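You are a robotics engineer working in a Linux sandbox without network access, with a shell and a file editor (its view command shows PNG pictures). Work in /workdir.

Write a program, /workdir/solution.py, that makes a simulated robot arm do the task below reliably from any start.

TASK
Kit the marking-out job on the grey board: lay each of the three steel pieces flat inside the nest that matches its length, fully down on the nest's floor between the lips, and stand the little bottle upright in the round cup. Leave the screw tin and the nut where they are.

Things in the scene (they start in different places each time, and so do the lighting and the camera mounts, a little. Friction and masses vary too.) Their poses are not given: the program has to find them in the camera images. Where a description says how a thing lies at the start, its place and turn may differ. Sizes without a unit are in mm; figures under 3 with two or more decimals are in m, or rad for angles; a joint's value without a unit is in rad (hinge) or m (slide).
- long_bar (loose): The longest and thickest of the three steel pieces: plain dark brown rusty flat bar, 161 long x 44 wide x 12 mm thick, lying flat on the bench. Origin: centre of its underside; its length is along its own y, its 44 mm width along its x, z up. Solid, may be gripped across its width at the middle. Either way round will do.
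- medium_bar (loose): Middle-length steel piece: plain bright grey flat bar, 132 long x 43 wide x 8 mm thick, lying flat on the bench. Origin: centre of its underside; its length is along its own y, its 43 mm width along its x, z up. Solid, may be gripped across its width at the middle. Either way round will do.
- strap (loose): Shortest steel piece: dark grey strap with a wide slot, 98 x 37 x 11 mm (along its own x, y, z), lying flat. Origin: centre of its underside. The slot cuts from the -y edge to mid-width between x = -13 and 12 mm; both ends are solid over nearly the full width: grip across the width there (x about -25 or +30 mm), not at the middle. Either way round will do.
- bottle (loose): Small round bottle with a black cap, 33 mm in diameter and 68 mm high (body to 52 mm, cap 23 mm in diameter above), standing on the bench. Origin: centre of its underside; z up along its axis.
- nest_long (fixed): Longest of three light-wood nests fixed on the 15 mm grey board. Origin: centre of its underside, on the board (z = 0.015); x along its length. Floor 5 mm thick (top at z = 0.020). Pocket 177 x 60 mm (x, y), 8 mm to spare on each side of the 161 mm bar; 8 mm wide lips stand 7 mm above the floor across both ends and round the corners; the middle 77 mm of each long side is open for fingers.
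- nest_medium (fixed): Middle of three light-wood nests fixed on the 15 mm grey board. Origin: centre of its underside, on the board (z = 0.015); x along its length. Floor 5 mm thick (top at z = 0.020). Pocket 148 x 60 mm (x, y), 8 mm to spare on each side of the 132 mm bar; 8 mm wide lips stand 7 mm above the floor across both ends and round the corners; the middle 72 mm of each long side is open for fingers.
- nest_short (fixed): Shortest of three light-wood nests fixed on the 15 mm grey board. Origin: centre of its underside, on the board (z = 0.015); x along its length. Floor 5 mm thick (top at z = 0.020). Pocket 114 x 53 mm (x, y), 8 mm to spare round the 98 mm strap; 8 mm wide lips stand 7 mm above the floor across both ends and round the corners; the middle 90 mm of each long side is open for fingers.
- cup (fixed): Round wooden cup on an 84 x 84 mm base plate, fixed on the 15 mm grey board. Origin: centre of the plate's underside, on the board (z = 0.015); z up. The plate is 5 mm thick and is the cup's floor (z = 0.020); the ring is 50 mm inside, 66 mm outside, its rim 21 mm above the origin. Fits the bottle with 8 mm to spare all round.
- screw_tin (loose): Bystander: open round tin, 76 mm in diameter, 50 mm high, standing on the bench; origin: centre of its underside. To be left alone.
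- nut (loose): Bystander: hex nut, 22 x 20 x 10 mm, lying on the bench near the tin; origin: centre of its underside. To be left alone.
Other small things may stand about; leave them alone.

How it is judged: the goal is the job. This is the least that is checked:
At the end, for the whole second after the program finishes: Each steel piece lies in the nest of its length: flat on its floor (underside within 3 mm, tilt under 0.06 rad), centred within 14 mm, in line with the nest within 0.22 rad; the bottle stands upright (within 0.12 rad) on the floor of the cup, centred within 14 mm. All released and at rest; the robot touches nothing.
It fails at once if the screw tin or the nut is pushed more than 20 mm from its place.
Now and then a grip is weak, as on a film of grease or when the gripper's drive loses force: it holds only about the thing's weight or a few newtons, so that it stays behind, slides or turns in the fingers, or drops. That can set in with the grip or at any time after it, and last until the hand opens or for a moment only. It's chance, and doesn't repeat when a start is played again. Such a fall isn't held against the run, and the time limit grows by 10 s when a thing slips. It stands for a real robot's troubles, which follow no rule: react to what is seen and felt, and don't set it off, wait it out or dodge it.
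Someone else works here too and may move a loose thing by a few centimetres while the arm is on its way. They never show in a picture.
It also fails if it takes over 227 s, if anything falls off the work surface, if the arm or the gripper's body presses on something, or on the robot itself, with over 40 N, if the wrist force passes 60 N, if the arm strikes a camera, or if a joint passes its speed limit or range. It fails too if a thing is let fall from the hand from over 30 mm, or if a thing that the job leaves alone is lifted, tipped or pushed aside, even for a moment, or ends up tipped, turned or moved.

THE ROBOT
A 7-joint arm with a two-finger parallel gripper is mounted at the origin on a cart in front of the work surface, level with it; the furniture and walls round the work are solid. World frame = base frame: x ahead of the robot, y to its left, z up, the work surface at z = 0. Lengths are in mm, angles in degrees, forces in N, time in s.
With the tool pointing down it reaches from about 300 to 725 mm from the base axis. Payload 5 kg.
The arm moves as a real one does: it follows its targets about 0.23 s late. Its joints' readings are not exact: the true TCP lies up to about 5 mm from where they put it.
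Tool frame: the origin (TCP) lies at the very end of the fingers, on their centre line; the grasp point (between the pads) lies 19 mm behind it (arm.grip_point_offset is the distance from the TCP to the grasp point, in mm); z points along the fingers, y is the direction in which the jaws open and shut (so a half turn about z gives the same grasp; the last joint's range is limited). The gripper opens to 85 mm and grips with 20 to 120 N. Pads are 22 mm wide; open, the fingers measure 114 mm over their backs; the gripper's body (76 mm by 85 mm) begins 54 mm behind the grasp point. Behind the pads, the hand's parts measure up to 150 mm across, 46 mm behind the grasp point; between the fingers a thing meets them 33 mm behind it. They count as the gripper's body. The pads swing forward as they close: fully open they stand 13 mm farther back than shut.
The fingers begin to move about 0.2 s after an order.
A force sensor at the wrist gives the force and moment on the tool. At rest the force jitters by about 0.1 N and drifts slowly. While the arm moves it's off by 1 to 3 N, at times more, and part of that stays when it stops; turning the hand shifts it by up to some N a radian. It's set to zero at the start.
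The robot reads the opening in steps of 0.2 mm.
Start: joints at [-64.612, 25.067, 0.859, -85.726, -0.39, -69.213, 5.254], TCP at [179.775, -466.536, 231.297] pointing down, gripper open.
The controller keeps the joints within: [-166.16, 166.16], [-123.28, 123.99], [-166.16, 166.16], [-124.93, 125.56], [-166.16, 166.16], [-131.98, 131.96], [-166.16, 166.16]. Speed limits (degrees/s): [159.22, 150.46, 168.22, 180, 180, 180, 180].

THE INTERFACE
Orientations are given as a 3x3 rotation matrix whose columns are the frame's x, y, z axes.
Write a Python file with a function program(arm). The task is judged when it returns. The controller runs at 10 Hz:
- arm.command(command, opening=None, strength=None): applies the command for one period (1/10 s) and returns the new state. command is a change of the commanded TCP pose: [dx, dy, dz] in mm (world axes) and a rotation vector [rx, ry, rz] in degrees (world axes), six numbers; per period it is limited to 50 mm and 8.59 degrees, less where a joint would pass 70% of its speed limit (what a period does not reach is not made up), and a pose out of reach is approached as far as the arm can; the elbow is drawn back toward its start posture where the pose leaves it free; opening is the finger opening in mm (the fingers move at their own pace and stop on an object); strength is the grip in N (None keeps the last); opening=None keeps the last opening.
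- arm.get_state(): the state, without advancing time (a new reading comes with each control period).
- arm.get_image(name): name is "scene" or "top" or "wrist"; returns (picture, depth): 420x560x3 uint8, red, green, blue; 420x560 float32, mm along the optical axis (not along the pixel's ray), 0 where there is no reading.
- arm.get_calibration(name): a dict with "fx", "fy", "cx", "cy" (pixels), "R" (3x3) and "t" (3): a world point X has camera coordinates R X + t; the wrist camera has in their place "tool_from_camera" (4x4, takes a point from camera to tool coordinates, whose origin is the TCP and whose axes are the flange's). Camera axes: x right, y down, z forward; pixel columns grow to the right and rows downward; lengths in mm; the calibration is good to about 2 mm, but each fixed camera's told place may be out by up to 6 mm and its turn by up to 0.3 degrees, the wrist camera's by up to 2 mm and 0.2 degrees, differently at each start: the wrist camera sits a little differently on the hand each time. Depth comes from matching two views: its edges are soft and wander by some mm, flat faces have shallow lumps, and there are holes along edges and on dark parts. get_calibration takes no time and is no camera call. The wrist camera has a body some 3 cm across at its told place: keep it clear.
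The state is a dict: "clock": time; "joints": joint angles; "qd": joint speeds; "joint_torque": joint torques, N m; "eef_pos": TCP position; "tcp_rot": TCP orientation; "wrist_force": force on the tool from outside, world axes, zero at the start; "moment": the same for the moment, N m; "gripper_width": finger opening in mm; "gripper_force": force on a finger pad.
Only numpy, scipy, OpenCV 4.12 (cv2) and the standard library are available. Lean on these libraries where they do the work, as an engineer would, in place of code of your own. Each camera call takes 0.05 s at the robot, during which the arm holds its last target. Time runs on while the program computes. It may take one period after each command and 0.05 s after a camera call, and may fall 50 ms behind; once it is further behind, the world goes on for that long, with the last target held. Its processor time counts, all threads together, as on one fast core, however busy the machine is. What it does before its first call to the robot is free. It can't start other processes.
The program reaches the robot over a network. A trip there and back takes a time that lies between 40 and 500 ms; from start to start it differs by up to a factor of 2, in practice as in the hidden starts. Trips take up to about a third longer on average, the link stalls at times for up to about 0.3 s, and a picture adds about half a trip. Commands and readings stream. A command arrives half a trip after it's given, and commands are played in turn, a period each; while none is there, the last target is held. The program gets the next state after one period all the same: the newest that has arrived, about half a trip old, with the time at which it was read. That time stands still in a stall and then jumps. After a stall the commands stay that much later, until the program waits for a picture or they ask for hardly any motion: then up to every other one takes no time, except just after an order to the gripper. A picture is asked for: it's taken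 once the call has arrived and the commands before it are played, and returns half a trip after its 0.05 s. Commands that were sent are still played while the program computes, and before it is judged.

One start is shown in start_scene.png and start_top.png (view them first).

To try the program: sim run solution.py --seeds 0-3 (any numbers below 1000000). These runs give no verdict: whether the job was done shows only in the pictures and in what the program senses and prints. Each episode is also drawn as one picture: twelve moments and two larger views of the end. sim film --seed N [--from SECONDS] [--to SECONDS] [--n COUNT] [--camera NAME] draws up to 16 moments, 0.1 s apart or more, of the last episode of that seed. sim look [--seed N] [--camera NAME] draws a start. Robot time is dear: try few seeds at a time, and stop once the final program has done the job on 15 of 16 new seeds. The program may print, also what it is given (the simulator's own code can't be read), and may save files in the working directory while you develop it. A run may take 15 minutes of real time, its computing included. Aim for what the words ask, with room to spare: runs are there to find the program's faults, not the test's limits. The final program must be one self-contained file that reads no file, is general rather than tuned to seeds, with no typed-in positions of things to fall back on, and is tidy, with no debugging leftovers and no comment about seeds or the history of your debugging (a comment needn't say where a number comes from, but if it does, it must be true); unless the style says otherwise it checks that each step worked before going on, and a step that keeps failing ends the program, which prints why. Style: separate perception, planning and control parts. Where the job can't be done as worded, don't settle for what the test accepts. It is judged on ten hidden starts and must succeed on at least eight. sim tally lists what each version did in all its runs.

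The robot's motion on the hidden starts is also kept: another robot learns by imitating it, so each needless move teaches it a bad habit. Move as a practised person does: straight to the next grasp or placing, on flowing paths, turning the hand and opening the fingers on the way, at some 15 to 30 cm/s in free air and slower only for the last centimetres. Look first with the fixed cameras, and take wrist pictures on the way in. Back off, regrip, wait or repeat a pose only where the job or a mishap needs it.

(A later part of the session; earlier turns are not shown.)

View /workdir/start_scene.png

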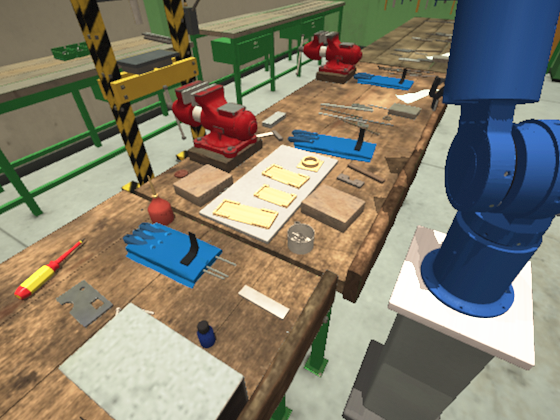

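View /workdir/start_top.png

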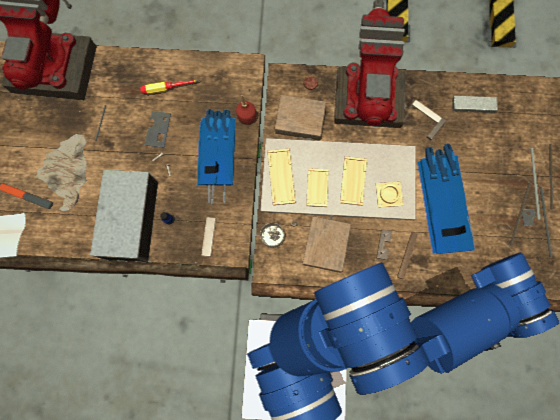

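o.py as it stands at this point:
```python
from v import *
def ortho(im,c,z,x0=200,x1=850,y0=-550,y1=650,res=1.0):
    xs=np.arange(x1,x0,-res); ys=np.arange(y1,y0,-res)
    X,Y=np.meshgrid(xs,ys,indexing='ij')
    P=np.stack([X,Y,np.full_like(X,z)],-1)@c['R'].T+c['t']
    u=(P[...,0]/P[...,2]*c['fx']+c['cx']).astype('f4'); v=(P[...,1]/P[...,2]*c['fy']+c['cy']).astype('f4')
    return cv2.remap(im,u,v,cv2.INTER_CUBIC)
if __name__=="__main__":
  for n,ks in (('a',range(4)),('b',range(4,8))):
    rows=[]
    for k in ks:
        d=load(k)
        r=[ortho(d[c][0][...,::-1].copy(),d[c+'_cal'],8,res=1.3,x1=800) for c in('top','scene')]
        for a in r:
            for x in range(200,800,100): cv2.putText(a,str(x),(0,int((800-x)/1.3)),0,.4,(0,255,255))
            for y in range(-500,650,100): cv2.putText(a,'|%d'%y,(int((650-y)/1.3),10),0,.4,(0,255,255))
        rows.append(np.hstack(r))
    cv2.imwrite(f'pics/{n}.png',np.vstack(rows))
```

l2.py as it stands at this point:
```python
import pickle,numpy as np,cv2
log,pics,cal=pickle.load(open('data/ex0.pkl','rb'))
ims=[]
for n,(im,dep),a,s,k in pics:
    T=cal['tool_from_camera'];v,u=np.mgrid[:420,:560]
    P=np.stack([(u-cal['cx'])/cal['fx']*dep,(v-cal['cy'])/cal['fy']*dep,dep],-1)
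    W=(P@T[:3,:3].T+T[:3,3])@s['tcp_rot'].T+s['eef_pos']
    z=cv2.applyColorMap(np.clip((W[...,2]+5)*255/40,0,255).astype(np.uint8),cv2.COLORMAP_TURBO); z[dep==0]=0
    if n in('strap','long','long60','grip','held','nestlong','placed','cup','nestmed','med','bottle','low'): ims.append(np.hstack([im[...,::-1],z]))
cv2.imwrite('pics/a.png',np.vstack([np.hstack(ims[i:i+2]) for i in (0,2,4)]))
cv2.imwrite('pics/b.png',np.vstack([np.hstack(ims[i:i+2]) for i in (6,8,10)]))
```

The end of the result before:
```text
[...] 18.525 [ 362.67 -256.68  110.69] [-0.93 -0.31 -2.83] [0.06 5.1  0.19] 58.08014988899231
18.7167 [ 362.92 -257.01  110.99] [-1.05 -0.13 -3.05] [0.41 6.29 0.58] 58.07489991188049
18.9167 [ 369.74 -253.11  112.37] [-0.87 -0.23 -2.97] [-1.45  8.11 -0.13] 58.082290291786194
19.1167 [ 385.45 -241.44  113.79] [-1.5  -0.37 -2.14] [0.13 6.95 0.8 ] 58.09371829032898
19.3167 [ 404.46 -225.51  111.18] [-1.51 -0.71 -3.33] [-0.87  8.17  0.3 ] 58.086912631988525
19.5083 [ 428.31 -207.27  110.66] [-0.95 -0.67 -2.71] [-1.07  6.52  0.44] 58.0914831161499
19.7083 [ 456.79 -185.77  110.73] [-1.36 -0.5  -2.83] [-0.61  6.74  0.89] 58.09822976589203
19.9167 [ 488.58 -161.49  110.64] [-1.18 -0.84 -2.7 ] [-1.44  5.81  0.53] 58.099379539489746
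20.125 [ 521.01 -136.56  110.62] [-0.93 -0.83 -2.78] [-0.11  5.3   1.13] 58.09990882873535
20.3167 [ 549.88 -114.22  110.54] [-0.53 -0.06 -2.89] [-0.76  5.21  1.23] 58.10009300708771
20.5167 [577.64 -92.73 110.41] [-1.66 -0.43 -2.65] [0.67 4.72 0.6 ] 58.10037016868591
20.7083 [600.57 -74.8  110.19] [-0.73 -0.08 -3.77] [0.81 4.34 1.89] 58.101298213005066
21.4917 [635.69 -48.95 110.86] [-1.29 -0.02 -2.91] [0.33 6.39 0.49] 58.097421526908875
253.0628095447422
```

```bash
cd /workdir; cat > solution.py <<'E'
"""Kit the marking-out job: three steel pieces into their nests, the bottle into its cup.

Perception  colour in the fixed cameras finds things roughly, wrist depth finds them exactly.
Planning    picks grips and routes that keep hand, camera and load clear of a height map.
Control     streams smooth moves, watches force and grip, and checks every step.

Lengths are in mm and angles in degrees. A thing's pose is a 4x4 matrix with its origin at the
centre of its underside, z up and x along its length. A hand pose is (x, y, z, yaw, pitch, roll).
"""
from dataclasses import dataclass
from itertools import product

import cv2
import numpy as np
from scipy import ndimage
from scipy.optimize import least_squares
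from scipy.spatial.transform import Rotation
from scipy.special import expit

cv2.setNumThreads(1)


# ======================================================================== the job and the robot

@dataclass(frozen=True)
class Part:
    name: str
    length: float
    width: float        # across the steel itself, which for the bars is less than the listed width
    height: float
    pocket: tuple       # inside size of its nest or cup
    finger_gap: float   # open stretch in each long side of the nest
    grips: tuple        # (place along the length, cost) of each allowed grip
    tip_height: float   # fingertips above the underside when gripped

    @property
    def round(self):
        return self.finger_gap == 0


BAR_GRIPS = ((0, 0), (-9, 2), (9, 2), (-17, 5), (17, 5))
LONG = Part("long bar", 161, 18.5, 12, (177, 60), 77, BAR_GRIPS, 3.0)
MEDIUM = Part("medium bar", 131, 30, 8, (148, 60), 72, BAR_GRIPS, 2.4)
STRAP = Part("strap", 98, 35, 11, (114, 53), 90, ((-25, 0), (-29, 2), (25, 12), (29, 14)), 3.0)
BOTTLE = Part("bottle", 33, 33, 68, (50, 50), 0, (), 25.0)
PARTS = (LONG, MEDIUM, STRAP, BOTTLE)

BOARD_TOP, PLATE, LIP_HEIGHT, LIP_WIDTH = 15.0, 5.0, 7.0, 8.0
CUP_PLATE, CUP_RING_HEIGHT = 84.0, 16.0
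BOTTLE_BODY, BOTTLE_CAP = 52.0, 23.0
STRAP_SLOT = 16.0       # half length of the strap's slotted middle, with some to spare
PAD_HALF = 11.0
SHOULDER, WRIST_TO_TCP, WRIST_REACH = np.array([0, 0, 331.0]), 359.0, (385.0, 750.0)
WORK_RADIUS = (290.0, 780.0)


class StepFailed(Exception):
    """A step did not work, but may when it is tried again."""


class Dropped(StepFailed):
    """The load left the fingers."""


def pose(position=(0, 0, 0), yaw=0.0, pitch=0.0, roll=0.0):
    """4x4 pose; a positive pitch raises the x axis."""
    T = np.eye(4)
    T[:3, :3] = Rotation.from_euler("ZYX", [yaw, -pitch, roll], degrees=True).as_matrix()
    T[:3, 3] = position
    return T


def pose_from_axes(origin, x, z):
    T = np.eye(4)
    T[:3] = np.column_stack([x, np.cross(z, x), z, origin])
    return T


def apply(T, points):
    return points @ T[:3, :3].T + T[:3, 3]


def inv(T):
    return np.linalg.inv(T)


def unit(v):
    return v / np.linalg.norm(v)


def wrap(angle, period=360.0):
    return (angle + period / 2) % period - period / 2


def bearing(v):
    return np.degrees(np.arctan2(v[1], v[0]))


def tilt(T):
    return np.degrees(np.arccos(np.clip(T[2, 2], -1, 1)))


def hand_matrix(hand):
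    return pose(hand[:3], hand[3], hand[4], hand[5] + 180)


def hand_vector(T):
    """Hand pose of a tool frame. The yaw is counted on from the arm's bearing, so that turning
    evenly from one yaw to another keeps the last joint inside its range."""
    yaw, down, roll = Rotation.from_matrix(T[:3, :3]).as_euler("ZYX", degrees=True)
    outward = bearing(T[:2, 3])
    return np.array([*T[:3, 3], outward + wrap(yaw - outward), -down, wrap(roll - 180)])


def pad_setback(opening):
    """How far the fingertips stand behind the TCP at this opening."""
    return 57.0 - np.sqrt(57.0 ** 2 - (opening / 2 - 5.4) ** 2)


def box_distance(x, y, length, width):
    """Signed distance to the outline of a centred rectangle, negative inside."""
    return np.maximum(np.abs(x) - length / 2, np.abs(y) - width / 2)


def in_plane(xy, x, y, yaw):
    """Coordinates of points in the plane frame at (x, y) turned by yaw."""
    c, s = np.cos(np.radians(yaw)), np.sin(np.radians(yaw))
    dx, dy = xy[..., 0] - x, xy[..., 1] - y
    return c * dx + s * dy, c * dy - s * dx


# =================================================================================== perception

class Grid:
    """Cells over the bench; rows run along x and columns along y."""

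    def __init__(self, low, high, step):
        self.low, self.step = np.array(low, float), step
        axes = [np.arange(a, b, step) for a, b in zip(low, high)]
        self.xy = np.stack(np.meshgrid(*axes, indexing="ij"), -1)
        self.shape = self.xy.shape[:2]

    def index(self, points):
        ij = np.rint((points[..., :2] - self.low) / self.step).astype(int)
        ij = np.clip(ij, 0, np.array(self.shape) - 1)
        return ij[..., 0], ij[..., 1]

    def window(self, centre, radius):
        (i0, i1), (j0, j1) = self.index(np.array([centre[:2] - radius, centre[:2] + radius]))
        return slice(i0, i1 + 1), slice(j0, j1 + 1)

    def heights(self, points, highest=False):
        """Mean or greatest height of the points in each cell, NaN where there are none."""
        cell = np.ravel_multi_index(self.index(points), self.shape)
        size = self.shape[0] * self.shape[1]
        if highest:
            z = np.full(size, np.nan)
            np.fmax.at(z, cell, points[:, 2])
        else:
            count = np.bincount(cell, minlength=size)
            z = np.bincount(cell, points[:, 2], size) / np.where(count, count, np.nan)
        z = z.reshape(self.shape).astype(np.float32)
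        z[[0, -1]] = z[:, [0, -1]] = np.nan     # points off the grid pile up in its border
        return z


def disc(radius_cells):
    size = 2 * int(round(radius_cells)) + 1
    return cv2.getStructuringElement(cv2.MORPH_ELLIPSE, (size, size))


def grow(mask, radius_cells):
    return cv2.dilate(mask.astype(np.uint8), disc(radius_cells)) > 0


def tints(rgb):
    """Blueness and purpleness as log colour ratios, which shadows hardly change."""
    r, g, b = np.moveaxis(np.log(rgb.astype(np.float32) + 3), -1, 0)
    return b - g, r + b - 2 * g


def camera_points(depth, calibration, stride=1):
    v, u = np.mgrid[:depth.shape[0]:stride, :depth.shape[1]:stride]
    z = depth[::stride, ::stride]
    return np.stack([(u - calibration["cx"]) / calibration["fx"] * z,
                     (v - calibration["cy"]) / calibration["fy"] * z, z], -1)


def rectangle_scores(evidence, step, length, width, yaws, slot=0.0):
    """Score, up to 2, of a rectangle at each yaw and cell. Evidence is +1 where a cell looks like
    the thing and -1 where it looks like what the thing lies on."""
    reach = int(np.hypot(length / 2 + 12, width / 2 + 12) / step)
    offsets = np.stack(np.mgrid[-reach:reach + 1, -reach:reach + 1], -1) * step
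    scores = []
    for yaw in yaws:
        x, y = in_plane(offsets, 0, 0, yaw)
        edge = box_distance(x, y, length, width)
        inside, ring = (edge < -1) & (np.abs(x) >= slot), (edge > 2.5) & (edge < 8)
        sides, ends = ring & (np.abs(x) < length / 2), ring & (np.abs(y) < width / 2)
        kernel = inside / inside.sum() - 0.6 * sides / sides.sum() - 0.4 * ends / ends.sum()
        scores.append(cv2.filter2D(evidence, -1, kernel.astype(np.float32),
                                   borderType=cv2.BORDER_CONSTANT))
    return np.array(scores)


def best_cell(scores, grid, yaws):
    k, i, j = np.unravel_index(np.argmax(scores), scores.shape)
    return scores[k, i, j], (*grid.xy[i, j], yaws[k])


class FixedView:
    """One fixed camera's picture, laid flat on the bench."""

    GRID = Grid((160, -660), (820, 660), 3.0)

    def __init__(self, picture, depth, calibration, tcp):
        self.picture, self.calibration = picture, calibration
        world = (camera_points(depth, calibration) - calibration["t"]) @ calibration["R"]
        z = world[..., 2]
        near_hand = (np.linalg.norm(world[..., :2] - tcp[:2], axis=-1) < 120) & (z > tcp[2] - 15)
        robot = grow((depth > 0) & ((z > 280) | near_hand), 5)
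        self.points = world[(depth > 0) & ~robot]
        nearest = ndimage.distance_transform_edt(depth == 0, return_distances=False, return_indices=True)
        self.z = np.where(robot, 1000, cv2.medianBlur(z[tuple(nearest)].astype(np.float32), 3))

    def flatten(self, level):
        """Blueness, purpleness and seen height of each grid cell taken at this level."""
        c = self.calibration
        p = np.dstack([self.GRID.xy, np.full(self.GRID.shape, level)]) @ c["R"].T + c["t"]
        u = (p[..., 0] / p[..., 2] * c["fx"] + c["cx"]).astype(np.float32)
        v = (p[..., 1] / p[..., 2] * c["fy"] + c["cy"]).astype(np.float32)
        blue, purple = tints(cv2.remap(self.picture, u, v, cv2.INTER_LINEAR))
        return blue, purple, cv2.remap(self.z, u, v, cv2.INTER_NEAREST, borderValue=1000)

    def bench_tints(self, level):
        """As flatten, with the tints taken relative to the bare bench."""
        blue, purple, z = self.flatten(level)
        bench = np.abs(z) < 7
        return blue - np.median(blue[bench]), purple - np.median(purple[bench]), z


def survey_board(top):
    """Mask of the grey board and the rough pose of each part's nest."""
    grid = top.GRID
    blue, _, z = top.bench_tints(BOARD_TOP + PLATE)
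    level = cv2.medianBlur(z, 5)
    grey = (blue > 0.15) & (blue < 0.55) & (level > 2) & (level < 35)
    labels, count = ndimage.label(ndimage.binary_opening(grey, disc(1)))
    if count == 0:
        raise StepFailed("the grey board is not in view")
    grey = labels == 1 + np.argmax(np.bincount(labels.ravel())[1:])
    board = np.zeros(grid.shape, np.uint8)
    cv2.fillConvexPoly(board, cv2.convexHull(cv2.findNonZero(grey.astype(np.uint8))), 1)
    board = board > 0
    wood = np.clip((np.median(blue[grey]) - blue - 0.13) / 0.07, -1, 1)
    wood = np.where(board, wood, -0.7).astype(np.float32)

    i, j = ndimage.find_objects(board.astype(int))[0]
    around = Grid(grid.xy[i.start, j.start], grid.xy[i.stop - 1, j.stop - 1] + 1, grid.step)
    wood, yaws, nests = wood[i, j].copy(), np.arange(-90, 90, 3), {}
    for part in PARTS:
        size = (CUP_PLATE,) * 2 if part.round else np.add(part.pocket, 2 * LIP_WIDTH)
        score, (x, y, yaw) = best_cell(rectangle_scores(wood, grid.step, *size, yaws), around, yaws)
        if score < 1.0:
            raise StepFailed(f"no nest for the {part.name} is in view")
        wood[box_distance(*in_plane(around.xy, x, y, yaw), *size) < 2] = -1
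        nests[part] = pose((x, y, BOARD_TOP + PLATE), yaw)
    return board, nests


def survey_steel(views, board):
    """Rough poses of the steel pieces on the bench. The first view gives the place; the second,
    which may be offset from it, adds its weight and sees past the arm."""
    grid = FixedView.GRID
    radius = np.linalg.norm(grid.xy, axis=-1)
    in_reach = (radius > WORK_RADIUS[0]) & (radius < WORK_RADIUS[1])
    bright, rusty = [], []
    for view in views:
        blue, purple, z = view.bench_tints(9.0)
        bench = (z > -18) & (z < 24) & ~grow(board, 2) & (blue < 0.55)
        rust = np.minimum(blue / 0.08 + purple / 0.06 - 1, (0.26 - blue) / 0.06)
        bright.append(np.where(bench, np.clip(blue / 0.08 - 1.3, -1, 1), np.float32(0)))
        rusty.append(np.where(bench, np.clip(rust, -1, 1), np.float32(0)))
        for evidence in bright[-1], rusty[-1]:
            evidence[~bench] = -0.3

    yaws, found = np.arange(-90, 90, 6), {}
    for part, maps in (MEDIUM, bright), (STRAP, bright), (LONG, rusty):
        first, second = (rectangle_scores(m, grid.step, part.length, part.width, yaws) for m in maps)
        nearby = np.array([cv2.dilate(s, np.ones((11, 11), np.uint8)) for s in second])
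        scores = (first + 0.8 * nearby + 0.2 * second) / 2 * in_reach
        score, (x, y, yaw) = best_cell(scores, grid, yaws)
        if score > 0.6:
            found[part] = pose((x, y, 0), yaw)
            taken = box_distance(*in_plane(grid.xy, x, y, yaw), part.length, part.width) < 14
            for evidence in bright + rusty:
                evidence[taken] = -1
    return found


def survey_bottle(views):
    """Rough pose of the bottle from the first view that shows a small deep blue thing."""
    grid = FixedView.GRID
    for view in views:
        blue, purple, z = view.flatten(BOTTLE_BODY / 2)
        navy = (blue > 0.4) & (purple > 0.25) & (z > -10) & (z < 130)
        labels, count = ndimage.label(ndimage.binary_opening(navy, np.ones((2, 2))))
        blobs = [grid.xy[labels == k] for k in range(1, count + 1)]
        blobs = [b for b in blobs if 250 < len(b) * grid.step ** 2 < 5000
                 and WORK_RADIUS[0] < np.linalg.norm(b.mean(0)) < WORK_RADIUS[1]]
        if blobs:
            return pose((*max(blobs, key=len).mean(0), 0))
    return None


def survey_parts(views, board):
    found = survey_steel(views, board)
    bottle = survey_bottle(views)
    return found if bottle is None else {**found, BOTTLE: bottle}


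class WristView:
    """One wrist picture: all its points in the tool frame, and the scene's points in the world."""

    def __init__(self, picture, depth, calibration, tool):
        self.tool = tool
        kernel = np.ones((3, 3), np.uint8)
        spread = cv2.dilate(depth, kernel) - cv2.erode(np.where(depth > 0, depth, 1e4), kernel)
        seen, sharp = depth[::2, ::2] > 0, spread[::2, ::2] < 7
        local = apply(calibration["tool_from_camera"], camera_points(depth, calibration, 2))
        x, y, z = np.moveaxis(local, -1, 0)
        hand = grow(seen & (z < 4) & (np.abs(y) < 82) & (np.abs(x) < 30), 4)
        scene = seen & sharp & ~hand
        self.local = local[seen & sharp]
        self.points = apply(tool, local[scene])
        self.colours = cv2.blur(picture, (3, 3))[::2, ::2][scene]

    def near(self, centre, radius):
        return np.linalg.norm(self.points[:, :2] - centre[:2], axis=1) < radius


def locate_steel(view, part, guess, radius):
    """Pose of a steel piece that lies within radius of the guess, on whatever surface, or None."""
    centre, half = guess[:2, 3], radius + part.length / 2 + 20
    grid = Grid(centre - half, centre + half, 2.0)
    z = grid.heights(view.points)
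    seen = ~np.isnan(z)
    if seen.sum() < 1000:
        return None
    floor = np.percentile(z[seen & (z > -9)], 10)
    ground = cv2.erode(np.where(seen & (z > floor - 3), z, np.float32(1e3)), np.ones((25, 25), np.uint8))
    ground = cv2.dilate(np.where(ground < 1e3, ground, np.float32(floor)), np.ones((25, 25), np.uint8))
    raised = np.nan_to_num(z - ground - 0.8)
    usable = seen & (raised < part.height + 13)
    evidence = np.where(usable, np.clip(4 * raised / part.height - 2, -1, 1), np.float32(0))

    slot = STRAP_SLOT if part is STRAP else 0.0
    yaws = np.arange(-90, 90, 4)
    scores = rectangle_scores(evidence, grid.step, part.length, part.width, yaws, slot)
    scores *= np.linalg.norm(grid.xy - centre, axis=-1) < radius
    score, start = best_cell(scores, grid, yaws)
    if score < 1.35:
        return None

    u, v = in_plane(grid.xy, *start)
    cells = usable & (box_distance(u, v, part.length, part.width) < 7) & (np.abs(u) >= slot)
    xy, filled = grid.xy[cells], (evidence[cells] + 1) / 2
    x, y, yaw = least_squares(
        lambda p: expit(-box_distance(*in_plane(xy, *p), part.length, part.width)) - filled, start).x

    u, v = in_plane(grid.xy, x, y, yaw)
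    face = usable & (evidence > 0.5) & (box_distance(u, v, part.length, part.width) < -4)
    A, heights = np.column_stack([np.ones(face.sum()), u[face], v[face]]), z[face]
    top, along, across = least_squares(lambda p: A @ p - heights, [np.median(heights), 0, 0],
                                       loss="cauchy", f_scale=0.5).x
    pitch, roll = np.degrees(np.arctan([along, across]))
    face_pose = pose((x, y, top), yaw, pitch * (abs(pitch) > 1.5), roll * (abs(roll) > 5))
    return face_pose @ pose((0, 0, -part.height))


def locate_bottle(view, guess, radius):
    """Pose of the bottle, standing, leaning or lying, within radius of the guess, or None."""
    close = view.near(guess[:, 3], radius + BOTTLE.height)
    points, colours = view.points[close], view.colours[close]
    blue, purple = tints(colours)
    navy = (blue > 0.35) & (purple > 0.2)
    if navy.sum() < 60:
        return None
    middle = np.median(points[navy], axis=0)
    distance = np.linalg.norm(points - middle, axis=1)
    body = points[navy & (distance < 45)]
    cap = points[(distance < 52) & ~navy & (blue > -0.12) & (blue < 0.2) & (points[:, 2] > middle[2] - 12)
                 & (colours.max(1) < 1.1 * np.median(colours[navy].max(1)))]
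    if len(body) < 60 or len(cap) < 15:
        return None

    cap_middle = np.median(cap, axis=0)
    around = points[np.abs(np.linalg.norm(points[:, :2] - cap_middle[:2], axis=1) - 30) < 12, 2]
    ground = np.percentile(around[around > -9], 20)
    top = np.percentile(cap[:, 2], 80)
    lid = cap[cap[:, 2] > top - 2.5]
    if top - body[:, 2].min() > 50 and np.ptp(lid[:, :2], axis=0).min() > 15:
        top = np.median(lid[:, 2])
        base = ground if abs(top - BOTTLE.height - ground) < 2.5 else top - BOTTLE.height
        return pose((*np.percentile(lid[:, :2], [3, 97], axis=0).mean(0), base))

    def off_axis(p, q):
        return np.linalg.norm(np.cross(q - p[:3], unit(p[3:])), axis=1)

    inner = middle + 13 * unit(middle - apply(view.tool, np.array([85.0, 0, -142])))
    fit = least_squares(lambda p: np.r_[off_axis(p, body) - BOTTLE.width / 2,
                                        0.3 * (off_axis(p, cap) - BOTTLE_CAP / 2)],
                        [*inner, *unit(cap_middle - middle)], loss="cauchy", f_scale=0.7, max_nfev=40).x
    axis = unit(fit[3:])
    end = np.percentile((cap - fit[:3]) @ axis, 97)
    across = unit(np.cross([0, 0, 1.0], axis))
    return pose_from_axes(fit[:3] + (end - BOTTLE.height) * axis, np.cross(across, axis), axis)


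def locate_part(view, part, guess, radius):
    return locate_bottle(view, guess, radius) if part.round else locate_steel(view, part, guess, radius)


def nest_relief(part, x, y, blur):
    """Height of the nest above the board at points of its own frame."""
    def within(distance):
        return expit(-distance / blur)

    if part.round:
        ring = np.abs(np.hypot(x, y) - (part.pocket[0] + LIP_WIDTH) / 2) - LIP_WIDTH / 2
        return PLATE * within(box_distance(x, y, CUP_PLATE, CUP_PLATE)) + CUP_RING_HEIGHT * within(ring)
    pocket = box_distance(x, y, *part.pocket)
    lips = within(-pocket) * within(part.finger_gap / 2 - np.abs(x))
    return within(pocket - LIP_WIDTH) * (PLATE + LIP_HEIGHT * lips)


def locate_nest(view, part, guess):
    """Pose of the centre of the nest's floor, or None."""
    x0, y0, yaw0 = *guess[:2, 3], bearing(guess[:, 0])
    low = view.points[:, 2] < BOARD_TOP + PLATE + CUP_RING_HEIGHT + 8
    edge = box_distance(*in_plane(view.points, x0, y0, yaw0), *part.pocket)
    grey = low & (edge < 60) & (view.points[:, 2] > 8) & (tints(view.colours)[0] > -0.17)
    if grey.sum() < 200:
        return None
    board = np.median(view.points[grey, 2])
    points = view.points[low & (edge < 36) & (view.points[:, 2] > board - 3)]
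    points = points[np.random.default_rng(0).permutation(len(points))[:5000]]

    few = points[:700]
    shifts = np.array(list(product(range(-24, 25, 3), repeat=2))) + [x0, y0]
    relief = nest_relief(part, *in_plane(few, shifts[:, :1], shifts[:, 1:], yaw0), 1.5)
    start = shifts[np.argmin(np.minimum(np.abs(few[:, 2] - board - relief), 5).sum(1))]

    def misfit(p):
        u, v = in_plane(points, *p[:3])
        return p[3] + p[4] * u / 100 + p[5] * v / 100 + nest_relief(part, u, v, 0.8) - points[:, 2]

    fit = least_squares(misfit, [*start, yaw0, board, 0, 0], loss="cauchy", max_nfev=15)
    raised = points[:, 2] > board + PLATE + 4
    raised &= box_distance(*in_plane(points, *fit.x[:3]), *part.pocket) < LIP_WIDTH
    if raised.sum() < 30 or np.mean(np.abs(fit.fun) < 2) < 0.6:
        return None
    return pose((*fit.x[:2], fit.x[3] + PLATE), fit.x[2])


def locate_between_fingers(view, part):
    """Pose in the tool frame of the part between the fingers, or None. The pads leave it free
    only to slide and turn in the tool's x-z plane, where the face seen shows as a line."""
    x, y, z = view.local.T
    band = 5 if part.round else part.width / 2 - 3
    links = (z < -42) & (np.abs(x) < 24)
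    points = view.local[(np.abs(y) < band) & ~links & (np.hypot(x, z) < 110)][:, [0, 2]]
    if len(points) < 50:
        return None
    pads = np.array([0, -12.0 if part.round else -4.0])
    lines = np.arange(6, 28) if part.round else np.arange(-6, 20)
    best = (0, None, None)
    for angle in np.radians(np.arange(20, 160, 2) if part.round else np.arange(-50, 104, 2)):
        normal = np.array([np.sin(angle), -np.cos(angle)])
        counts = np.convolve(np.histogram((points - pads) @ normal, lines)[0], [1, 1], "valid")
        if counts.max() > best[0]:
            best = (counts.max(), normal, pads + normal * lines[np.argmax(counts) + 1])
    count, normal, origin = best
    if count < 50:
        return None
    for _ in range(3):
        face = points[np.abs((points - origin) @ normal) < 1.6]
        origin = face.mean(0)
        fitted = np.linalg.svd(face - origin, full_matrices=False)[2][1]
        normal = fitted * np.sign(fitted @ normal)
    along = np.array([-normal[1], normal[0]])
    end = origin + along * np.percentile((face - origin) @ along, 99.7)
    along, normal, end = (np.array([v[0], 0, v[1]]) for v in (along, normal, end))
    if part.round:
        return pose_from_axes(end - normal * part.width / 2, normal, -along)
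    return pose_from_axes(end - along * part.length / 2 - normal * part.height, along, normal)


def is_seated(part, found, nest):
    """Whether a part at this pose rests on the floor of its nest, inside the lips."""
    offset = inv(nest) @ found
    if part.round:
        return np.hypot(*offset[:2, 3]) < 10 and abs(offset[2, 3]) < 6 and tilt(offset) < 6
    return (abs(offset[0, 3]) < 9 and abs(offset[1, 3]) < 9 and abs(offset[2, 3]) < 2.5
            and tilt(offset) < 2.5 and abs(wrap(bearing(offset[:, 0]), 180)) < 3)


# ===================================================================================== planning

class Terrain:
    """Height map of all that the hand has to keep clear of."""

    GRID = Grid((140, -760), (960, 760), 2.0)
    FIXED_VIEW_NOISE = 28.0

    def __init__(self, views, board):
        coarse = FixedView.GRID
        z = np.nan_to_num(self.GRID.heights(np.vstack([v.points for v in views]), highest=True))
        z = cv2.morphologyEx(z, cv2.MORPH_CLOSE, np.ones((5, 5), np.uint8))
        self.z = np.where(z > self.FIXED_VIEW_NOISE, z, BOARD_TOP * board[coarse.index(self.GRID.xy)])
        self.z = self.z.astype(np.float32)

    def add(self, view):
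        z = self.GRID.heights(view.points)
        self.z = np.where(np.isnan(z) | (self.z > view.tool[2, 3] + 60), self.z, z)

    def footprint(self, part, T, margin):
        window = self.GRID.window(T[:, 3], 140)
        xy = self.GRID.xy[window]
        if part.round:
            axis = T[:2, 2] * BOTTLE.height
            u, v = in_plane(xy, *(T[:2, 3] + axis / 2), bearing(axis))
            beyond = np.maximum(np.abs(u) - np.linalg.norm(axis) / 2, 0)
            return window, np.hypot(beyond, v) < part.width / 2 + margin
        u, v = in_plane(xy, *T[:2, 3], bearing(T[:, 0]))
        return window, box_distance(u, v, part.length, part.width) < margin

    def remove(self, part, T, margin=4.0):
        """Take a part off the map, but not what hangs over it."""
        window, cells = self.footprint(part, T, margin)
        outline, z = apply(T, part_points(part))[:, 2], self.z[window]
        cells &= z < outline.max() + (15 if part.round else 3)
        z[cells] = np.minimum(z[cells], outline.min())

    def put(self, part, T):
        window, cells = self.footprint(part, T, 0)
        z = self.z[window]
        z[cells] = np.maximum(z[cells], apply(T, part_points(part))[:, 2].max())

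    def clearance(self, points, radii, above):
        """Least gap between these spheres and the cells that are higher than above."""
        window = self.GRID.window(points.mean(0), 170)
        z = self.z[window]
        rim = (z > above) & ((z > cv2.erode(z, np.ones((3, 3), np.uint8)) + 2.5)
                             | (self.GRID.xy[window] % 8 < 1).all(-1))
        if not rim.any():
            return np.inf
        cells = np.column_stack([self.GRID.xy[window][rim], z[rim]]).astype(np.float32)
        dx, dy, dz = (points[:, k, None].astype(np.float32) - cells[:, k] for k in range(3))
        return np.min(np.sqrt((dx * dx + dy * dy + np.maximum(dz, 0) ** 2).min(1)) - radii)

    def lowest_safe(self, hands, points, gap):
        """For each hand pose, the least TCP height that keeps these tool points a gap clear."""
        wide = cv2.dilate(self.z, np.ones((15, 15), np.uint8))
        heights = []
        for hand in hands:
            world = apply(hand_matrix(hand), points)
            heights.append(hand[2] + np.max(wide[self.GRID.index(world)] + gap - world[:, 2]))
        return np.array(heights)


def part_points(part):
    """Points that outline a part in its own frame."""
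    if part.round:
        turn = np.radians(np.arange(0, 360, 45))
        ring = part.width / 2 * np.column_stack([np.cos(turn), np.sin(turn)])
        return np.array([[*xy, z] for xy in ring for z in (0, part.height / 2, part.height)])
    return np.array(list(product(np.linspace(-0.5, 0.5, 17) * part.length,
                                 np.linspace(-0.5, 0.5, 3) * part.width, (0, part.height))))


class HandShape:
    """Fingers, links, body and camera as points in the tool frame, each with the room it needs."""

    def __init__(self, camera):
        self.camera = camera

    def spheres(self, opening):
        inner, tip, knuckle = opening / 2, -pad_setback(opening), 52 + 0.27 * opening
        rows = [(inner + 1, tip, PAD_HALF, 2), (inner + 8, tip, PAD_HALF, 3),
                (inner + 11, tip - 22, PAD_HALF, 3), (inner + 15, tip - 35, 13, 4),
                (inner + 24, tip - 42, 14, 5), (inner + 34, tip - 47, 14, 5),
                (knuckle, -66, 15, 6), (knuckle + 4, -88, 18, 6), (43, -73, 38, 6), (14, -73, 38, 6),
                (50, -190, 50, 10), (17, -190, 50, 10)]
        spheres = [(x * half, side * y, z, room) for y, z, half, room in rows
                   for side in (-1, 1) for x in np.linspace(-1, 1, 5)]
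        spheres += [(*(self.camera + shift), 24) for shift in np.vstack([np.eye(3), -np.eye(3)]) * 12]
        spheres = np.array(spheres)
        return spheres[:, :3], spheres[:, 3]


@dataclass
class Grip:
    hand: np.ndarray        # hand pose at the grip
    opening: float          # finger opening on the way in
    held: np.ndarray        # the part's pose in the tool frame
    clearance: float


def cheapest(options, extra_cost):
    """The option with the least total of its own cost and extra_cost, and that extra cost."""
    best = (np.inf, None, np.inf)
    for cost, option in sorted(options, key=lambda item: item[0]):
        if cost >= best[0]:
            break
        extra = extra_cost(option)
        if cost + extra < best[0]:
            best = (cost + extra, option, extra)
    return best[1:]


class Planner:
    CROWDING_COST = 6.0         # per mm of room that is lacking
    TOO_CROWDED = 24.0
    HOVER = 92.0
    SET_DOWN_GAP = 0.6
    RELEASE = 14.0              # extra opening that lets a part go
    CRUISE, RISE, SINK, CREEP, TURN = 260.0, 170.0, 120.0, 40.0, 65.0   # mm/s, and degrees/s

    def __init__(self, terrain, camera):
        self.terrain, self.shape = terrain, HandShape(camera)

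    @staticmethod
    def reachable(hand):
        wrist = hand[:3] - WRIST_TO_TCP * hand_matrix(hand)[:3, 2]
        return (WRIST_REACH[0] < np.linalg.norm(wrist - SHOULDER) < WRIST_REACH[1]
                and abs(hand[3] - bearing(hand)) < 140 and abs(hand[4]) < 62)

    def crowding(self, hand, opening, ignore_below=-np.inf):
        points, radii = self.shape.spheres(opening)
        T = hand_matrix(hand)
        tips = hand[2] - PAD_HALF * abs(T[2, 0])
        gap = self.terrain.clearance(apply(T, points), radii, max(tips, ignore_below))
        return self.CROWDING_COST * max(0.0, -gap)

    def holds(self, part, T, yaw_now):
        """(cost, pose of the part in the tool frame) of each way to hold the part."""
        if part.round and tilt(T) < 5:
            for turn in range(-180, 180, 15):
                grip = pose((0, 0, part.tip_height), yaw_now + turn - bearing(T[:, 0]), 0, 180)
                yield 0, inv(grip)
        elif part.round:
            for slant, flip in product((0, 15, 30, 45, 60), (0, 180)):
                grip = pose((0, 0, 36), 0, slant) @ pose((0, 0, -9), flip, 0, 180)
                yield 0.2 * abs(slant - tilt(T) / 2), inv(grip)
        else:
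            for (along, cost), lean, flip in product(part.grips, (0, 8, 15), (0, 180)):
                tips = part.tip_height + PAD_HALF * np.sin(np.radians(lean)) - pad_setback(part.width)
                yield cost + 0.8 * lean, inv(pose(yaw=flip) @ pose((along, 0, tips), 0, lean, 180))

    def grip(self, part, T, nest, now, rough=False):
        """The best grip on a part that also lets it be set down in its nest. With a rough pose,
        only what stands tall counts."""
        ignore_below = 60.0 if rough else -np.inf
        options = []
        for cost, held in self.holds(part, T, now[3]):
            hand = hand_vector(T @ inv(held))
            if self.reachable(hand):
                cost += 0.12 * abs(hand[3] - now[3]) + 0.06 * abs(hand[3] - bearing(hand))
                options += [(cost + tight, (hand, part.width + spare, held))
                            for spare, tight in ((24, 0), (16, 3), (10, 8))]

        def crowding(option):
            hand, opening, held = option
            return self.crowding(hand, opening, ignore_below) + self.set_down(part, held, nest, hand)[1]

        option, cost = cheapest(options, crowding)
        return Grip(*option, cost) if cost < self.TOO_CROWDED or (rough and option) else None

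    def set_down(self, part, held, nest, now):
        """The hand pose that puts a held part in its nest, and the cost of the room it lacks."""
        options = []
        for turn in range(0, 360, 15 if part.round else 180):
            hand = hand_vector(nest @ pose((0, 0, self.SET_DOWN_GAP), turn) @ inv(held))
            if self.reachable(hand):
                options.append((0.06 * abs(hand[3] - now[3]) + 0.03 * abs(hand[3] - bearing(hand)), hand))
        lips = nest[2, 3] + (CUP_RING_HEIGHT if part.round else LIP_HEIGHT) + 5
        return cheapest(options, lambda hand: self.crowding(hand, part.width + self.RELEASE, lips))

    def way_out(self, part, T, grip):
        """The shortest level shift that brings a gripped part out from under anything above it."""
        outline = apply(T, part_points(part))
        if part.round or self.terrain.clearance(outline, 0, outline[:, 2].max() + 4) > 3:
            return None
        for distance, turn in product(range(10, 90, 10), range(0, 360, 30)):
            shift = pose(yaw=turn)[:3, 0] * distance + [0, 0, 3]
            if (self.terrain.clearance(outline + shift, 0, T[2, 3] + 4) > 7
                    and self.crowding(grip.hand + [*shift, 0, 0, 0], part.width) == 0):
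                return shift
        return None

    def envelope(self, opening, part=None, held=None):
        points = self.shape.spheres(opening)[0]
        return points if part is None else np.vstack([points, apply(held, part_points(part))])

    def hover(self, hand, envelope, height, back=15.0):
        """A safe pose above this one from which the wrist camera sees what lies under it."""
        above = hand + [*(pose(yaw=hand[3])[:2, 0] * -back), height, 0, 0, 0]
        above[2] = max(above[2], self.terrain.lowest_safe([above], envelope, 20)[0])
        return above

    def route(self, start, goal, envelope, rise=0.0, sink=0.0):
        """(pose, speed) waypoints: straight across, in the lowest arch that clears everything,
        after a straight rise and before a straight descent."""
        share = np.linspace(0, 1, 3 + int(np.linalg.norm((goal - start)[:4]) / 15))
        hands = start + share[:, None] * (goal - start)
        hands[:, :2] *= np.maximum(1, 330 / np.linalg.norm(hands[:, :2], axis=1))[:, None]
        hands[[0, -1]] = start, goal
        z = self.terrain.lowest_safe(hands, envelope, 20)
        z[0], z[-1] = max(z[0], start[2] + rise), max(z[-1], goal[2] + sink)
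        arch = [0]
        while arch[-1] < len(z) - 1:
            k = arch[-1]
            arch.append(k + 1 + int(np.argmax((z[k + 1:] - z[k]) / (share[k + 1:] - share[k]))))
        hands[:, 2] = np.interp(share, share[arch], z[arch])
        waypoints = [(hands[0], self.RISE)] + [(hand, self.CRUISE) for hand in hands[1:]]
        return waypoints + [(goal, self.SINK)]

    def descent(self, start, goal, envelope):
        """Waypoints from the hover pose: line up while sinking, then down, the last bit slowly."""
        lined_up = goal + [0, 0, 36, 0, 0, 0]
        if np.linalg.norm((goal - start)[:2]) > 25 or abs(goal[3] - start[3]) > 10:
            waypoints = self.route(start, lined_up, envelope)
        else:
            lined_up[2] = min(max(lined_up[2], self.terrain.lowest_safe([goal], envelope, 12)[0]), start[2])
            waypoints = [(lined_up, self.RISE)]
        return waypoints + [(goal + [0, 0, 9, 0, 0, 0], self.SINK), (goal, self.CREEP)]

    @classmethod
    def trajectory(cls, start, waypoints, period):
        """Hand poses, one per period, along the waypoints with rounded corners and soft ends."""
        poses = np.array([start] + [hand for hand, _ in waypoints])
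        steps = np.diff(poses, axis=0)
        durations = np.maximum(np.linalg.norm(steps[:, :3], axis=1) / [speed for _, speed in waypoints],
                               np.linalg.norm(steps[:, 3:], axis=1) / cls.TURN)
        times = np.r_[0, np.cumsum(durations + 1e-6)]
        ticks = np.linspace(0, times[-1], int(np.ceil(times[-1] / period)) + 1)
        path = np.column_stack([np.interp(ticks, times, column) for column in poses.T])
        path = np.pad(path, ((2, 2), (0, 0)), mode="edge")
        return ndimage.convolve1d(path, np.array([1, 2, 2, 2, 1]) / 8, axis=0, mode="nearest")[1:]


# ====================================================================================== control

class Robot:
    """Streams hand poses and finger orders to the arm, and takes its pictures."""

    PERIOD = 0.1
    SETTLE = 3              # periods that the arm needs to catch up with its target
    BUMP = 12.0             # N
    WIDTH_TOLERANCE = 4.0

    def __init__(self, arm):
        self.arm, self.state = arm, arm.get_state()
        self.wrist_camera = arm.get_calibration("wrist")
        self.target = hand_vector(self.tool())
        self.opening, self.strength = self.state["gripper_width"], None
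        self.load_width = None

    def tool(self):
        return pose_from_axes(self.state["eef_pos"], *self.state["tcp_rot"][:, [0, 2]].T)

    def step(self, hand):
        turn = hand_matrix(hand)[:3, :3] @ hand_matrix(self.target)[:3, :3].T
        change = np.r_[hand[:3] - self.target[:3], Rotation.from_matrix(turn).as_rotvec(degrees=True)]
        self.state = self.arm.command(change, opening=min(self.opening, 85), strength=self.strength)
        self.target = hand

    def hold(self, periods):
        for _ in range(periods):
            self.step(self.target)

    def load_lost(self):
        return self.load_width is not None and self.state["gripper_width"] < self.load_width - self.WIDTH_TOLERANCE

    def move(self, waypoints, opening=None):
        """Follow the waypoints; stop if the load is lost, and draw back from anything touched.
        A new opening is ordered once the fingers are well on their way."""
        path = Planner.trajectory(self.target, waypoints, self.PERIOD)
        at_rest = self.state["wrist_force"].copy()
        for k, hand in enumerate(path):
            if opening is not None and k == min(5, len(path) // 3):
                self.opening = opening
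            stride = hand - self.target
            self.step(hand)
            if np.linalg.norm(self.state["wrist_force"] - at_rest) > self.BUMP:
                self.step(path[max(k - 8, 0)] * 0.5 + hand * 0.5)
                self.step(path[max(k - 8, 0)] + [0, 0, 5, 0, 0, 0])
                self.hold(2 * self.SETTLE)
                raise StepFailed("the hand touched something on its way")
            if self.load_lost():
                where = self.state["eef_pos"].copy()
                for share in 0.6, 0.25:
                    self.step(self.target + share * stride * [1, 1, stride[2] > 0, 1, 1, 1])
                raise Dropped("it slipped from the fingers", where)

    def fingers(self, opening, strength=None):
        """Order an opening and wait until the fingers have stopped; returns their width."""
        self.opening, self.strength = opening, strength or self.strength
        self.load_width, before = None, self.state["gripper_width"]
        for _ in range(25):
            last = self.state
            self.hold(1)
            width = self.state["gripper_width"]
            still = self.state["clock"] > last["clock"] and abs(width - last["gripper_width"]) < 0.3
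            if abs(width - opening) < 1.5 or (still and abs(width - before) > 2):
                break
        return width

    def look(self):
        """A wrist picture from the target pose."""
        self.hold(self.SETTLE)
        for _ in range(2):
            picture, depth = self.arm.get_image("wrist")
            self.state = self.arm.get_state()
            reached = hand_vector(self.tool())
            if np.abs(reached - self.target).max() < 4:
                break
            self.hold(2 * self.SETTLE)
        else:
            self.target = reached       # the arm could not go all the way: carry on from where it is
        return WristView(picture, depth, self.wrist_camera, self.tool())

    def survey(self):
        tcp = self.state["eef_pos"]
        shots = [(*self.arm.get_image(name), self.arm.get_calibration(name)) for name in ("top", "scene")]
        return [FixedView(*shot, tcp) for shot in shots]


class Job:
    """Takes each part to its nest, and tries again after a mishap."""

    ATTEMPTS = 4
    CARRY_FORCE, SET_DOWN_FORCE = 60.0, 20.0    # the light grip slides rather than presses

    def __init__(self, arm):
        self.robot = Robot(arm)
        views = self.robot.survey()
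        self.board, self.nests = survey_board(views[0])
        self.guesses = survey_parts(views, self.board)
        self.terrain = Terrain(views, self.board)
        self.planner = Planner(self.terrain, self.robot.wrist_camera["tool_from_camera"][:3, 3])
        if BOTTLE in self.guesses:
            self.terrain.put(BOTTLE, self.guesses[BOTTLE])

    def run(self):
        failures = dict.fromkeys(PARTS, 0)
        while failures:
            part = self.next_part(list(failures))
            try:
                self.kit(part)
                del failures[part]
                print(f"{part.name}: in place")
            except StepFailed as failure:
                print(f"{part.name}: {failure.args[0]}")
                failures[part] += 1
                if failures[part] == self.ATTEMPTS:
                    raise StepFailed(f"the {part.name} failed {self.ATTEMPTS} times") from failure
        self.robot.move([(self.robot.target + [0, 0, 70, 0, 0, 0], Planner.RISE)])

    def next_part(self, left):
        def distance(part):
            if part not in self.guesses:
                return np.inf
            return np.linalg.norm(self.guesses[part][:2, 3] - self.robot.target[:2]) + 1000 * part.round
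        return min(left, key=distance)

    def travel(self, goal, envelope, opening=None):
        self.robot.move(self.planner.route(self.robot.target, goal, envelope), opening)

    def kit(self, part):
        robot, planner = self.robot, self.planner
        guess, nest = self.guesses[part], self.nests[part]
        self.terrain.remove(part, guess, 15)
        grip = planner.grip(part, guess, nest, robot.target, rough=True)
        envelope = planner.envelope(grip.opening)
        self.travel(planner.hover(grip.hand, envelope, Planner.HOVER), envelope, grip.opening)
        view = robot.look()
        self.terrain.add(view)
        found = locate_part(view, part, guess, 70)
        if found is None:
            raise StepFailed("not seen")
        self.guesses[part] = found
        self.terrain.remove(part, found)
        grip = planner.grip(part, found, nest, robot.target)
        if grip is None:
            raise StepFailed("no room for the fingers")
        way_out = planner.way_out(part, found, grip)
        robot.opening = grip.opening
        robot.move(planner.descent(robot.target, grip.hand, planner.envelope(grip.opening)))
        width = robot.fingers(0, self.CARRY_FORCE)
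        if abs(width - part.width) > robot.WIDTH_TOLERANCE:
            robot.fingers(grip.opening)
            raise StepFailed(f"the fingers closed to {width:.0f} mm")
        robot.load_width = width

        envelope = planner.envelope(width, part, grip.held)
        hand, _ = planner.set_down(part, grip.held, nest, robot.target)
        hover = planner.hover(hand, envelope, 58)
        start, lead = robot.target, []
        if way_out is not None:
            lead = [(start + [0, 0, 3, 0, 0, 0], 15), (start + [*way_out, 0, 0, 0], 80)]
            start = lead[-1][0]
        robot.move(lead + planner.route(start, hover, envelope, rise=30))
        view = robot.look()
        nest = locate_nest(view, part, nest)
        held = locate_between_fingers(view, part)
        if nest is None or held is None:
            raise StepFailed("nest or load not seen")
        self.nests[part] = nest
        hand, _ = planner.set_down(part, grip.held, nest, robot.target)
        robot.strength = self.SET_DOWN_FORCE
        robot.move(planner.descent(robot.target, hand, envelope))
        robot.load_width, robot.opening = None, width + Planner.RELEASE
        view = robot.look()
        rest = locate_between_fingers(view, part)
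        if rest is None or not is_seated(part, view.tool @ rest, nest):
            print("not seated?")
        self.terrain.put(part, nest)


def program(arm):
    try:
        Job(arm).run()
    except StepFailed as failure:
        print(f"Stopped: {failure.args[0]}")
E
cat > t1.py <<'E'
import sys,time,pickle,numpy as np,cv2,glob
import solution as S
from o import ortho
rows=[]
for f in sys.argv[1:]:
    d=pickle.load(open(f,'rb')); t=time.process_time()
    views=[S.FixedView(*d[c],d[c+'_cal'],d['state']['eef_pos']) for c in('top','scene')]
    t1=time.process_time()
    sc=[];bc=S.best_cell
    def b(*a):
        r=bc(*a);sc.append(round(float(r[0]),2));return r
    S.best_cell=b
    board,nests=S.survey_board(views[0]);t2=time.process_time(); g=S.survey_parts(views,board);t3=time.process_time(); T=S.Terrain(views,board); S.best_cell=bc
    print(f,sc,len(g),np.round([t1-t,t2-t1,t3-t2,time.process_time()-t3],2))
    im=ortho(d['top'][0][...,::-1].copy(),d['top_cal'],12,res=1.3,x1=800)
    for k,(D,isn) in enumerate(((nests,1),(g,0))):
        for p,P in D.items():
            L,W=np.add(p.pocket,16) if isn else (p.length,p.width)
            c=S.apply(P,np.array([[L,W,0],[L,-W,0],[-L,-W,0],[-L,W,0]])/2)
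            cv2.polylines(im,[np.int32(np.c_[(650-c[:,1])/1.3,(800-c[:,0])/1.3])],True,[(0,0,255),(0,255,0),(255,0,255),(255,255,0)][S.PARTS.index(p)],1)
    rows.append(im)
if len(rows)%2: rows.append(rows[0]*0)
cv2.imwrite('pics/a.png',np.vstack([np.hstack(rows[i:i+2]) for i in range(0,len(rows),2)]))
E
OMP_NUM_THREADS=1 python3 t1.py data/g?.pkl
```

View /workdir/pics/a.png

```text
data/g0.pkl [1.94, 1.91, 1.95, 1.94, 1.79, 1.37, 1.1] 4 [1.06 1.65 7.07 0.05]
data/g1.pkl [1.97, 1.97, 1.97, 1.97, 1.75, 1.27, 1.39] 4 [0.1  1.75 5.4  0.05]
data/g2.pkl [1.92, 1.97, 1.94, 1.98, 1.41, 1.62, 1.03] 4 [0.07 1.45 4.95 0.04]
data/g3.pkl [1.97, 1.94, 1.98, 1.96, 1.61, 1.3, 1.4] 4 [0.09 1.68 5.09 0.04]
data/g4.pkl [1.97, 1.96, 1.96, 1.93, 1.53, 1.42, 1.01] 4 [0.1  1.58 5.62 0.05]
data/g5.pkl [1.91, 1.98, 1.97, 1.96, 1.54, 1.63, 1.21] 4 [0.1  1.67 5.06 0.05]
data/g6.pkl [1.96, 1.97, 1.96, 1.94, 1.55, 1.05, 0.9] 4 [0.1  1.5  5.61 0.04]
data/g7.pkl [1.98, 1.96, 1.98, 1.98, 1.53, 1.29, 1.06] 3 [0.09 1.81 6.54 0.04]
```

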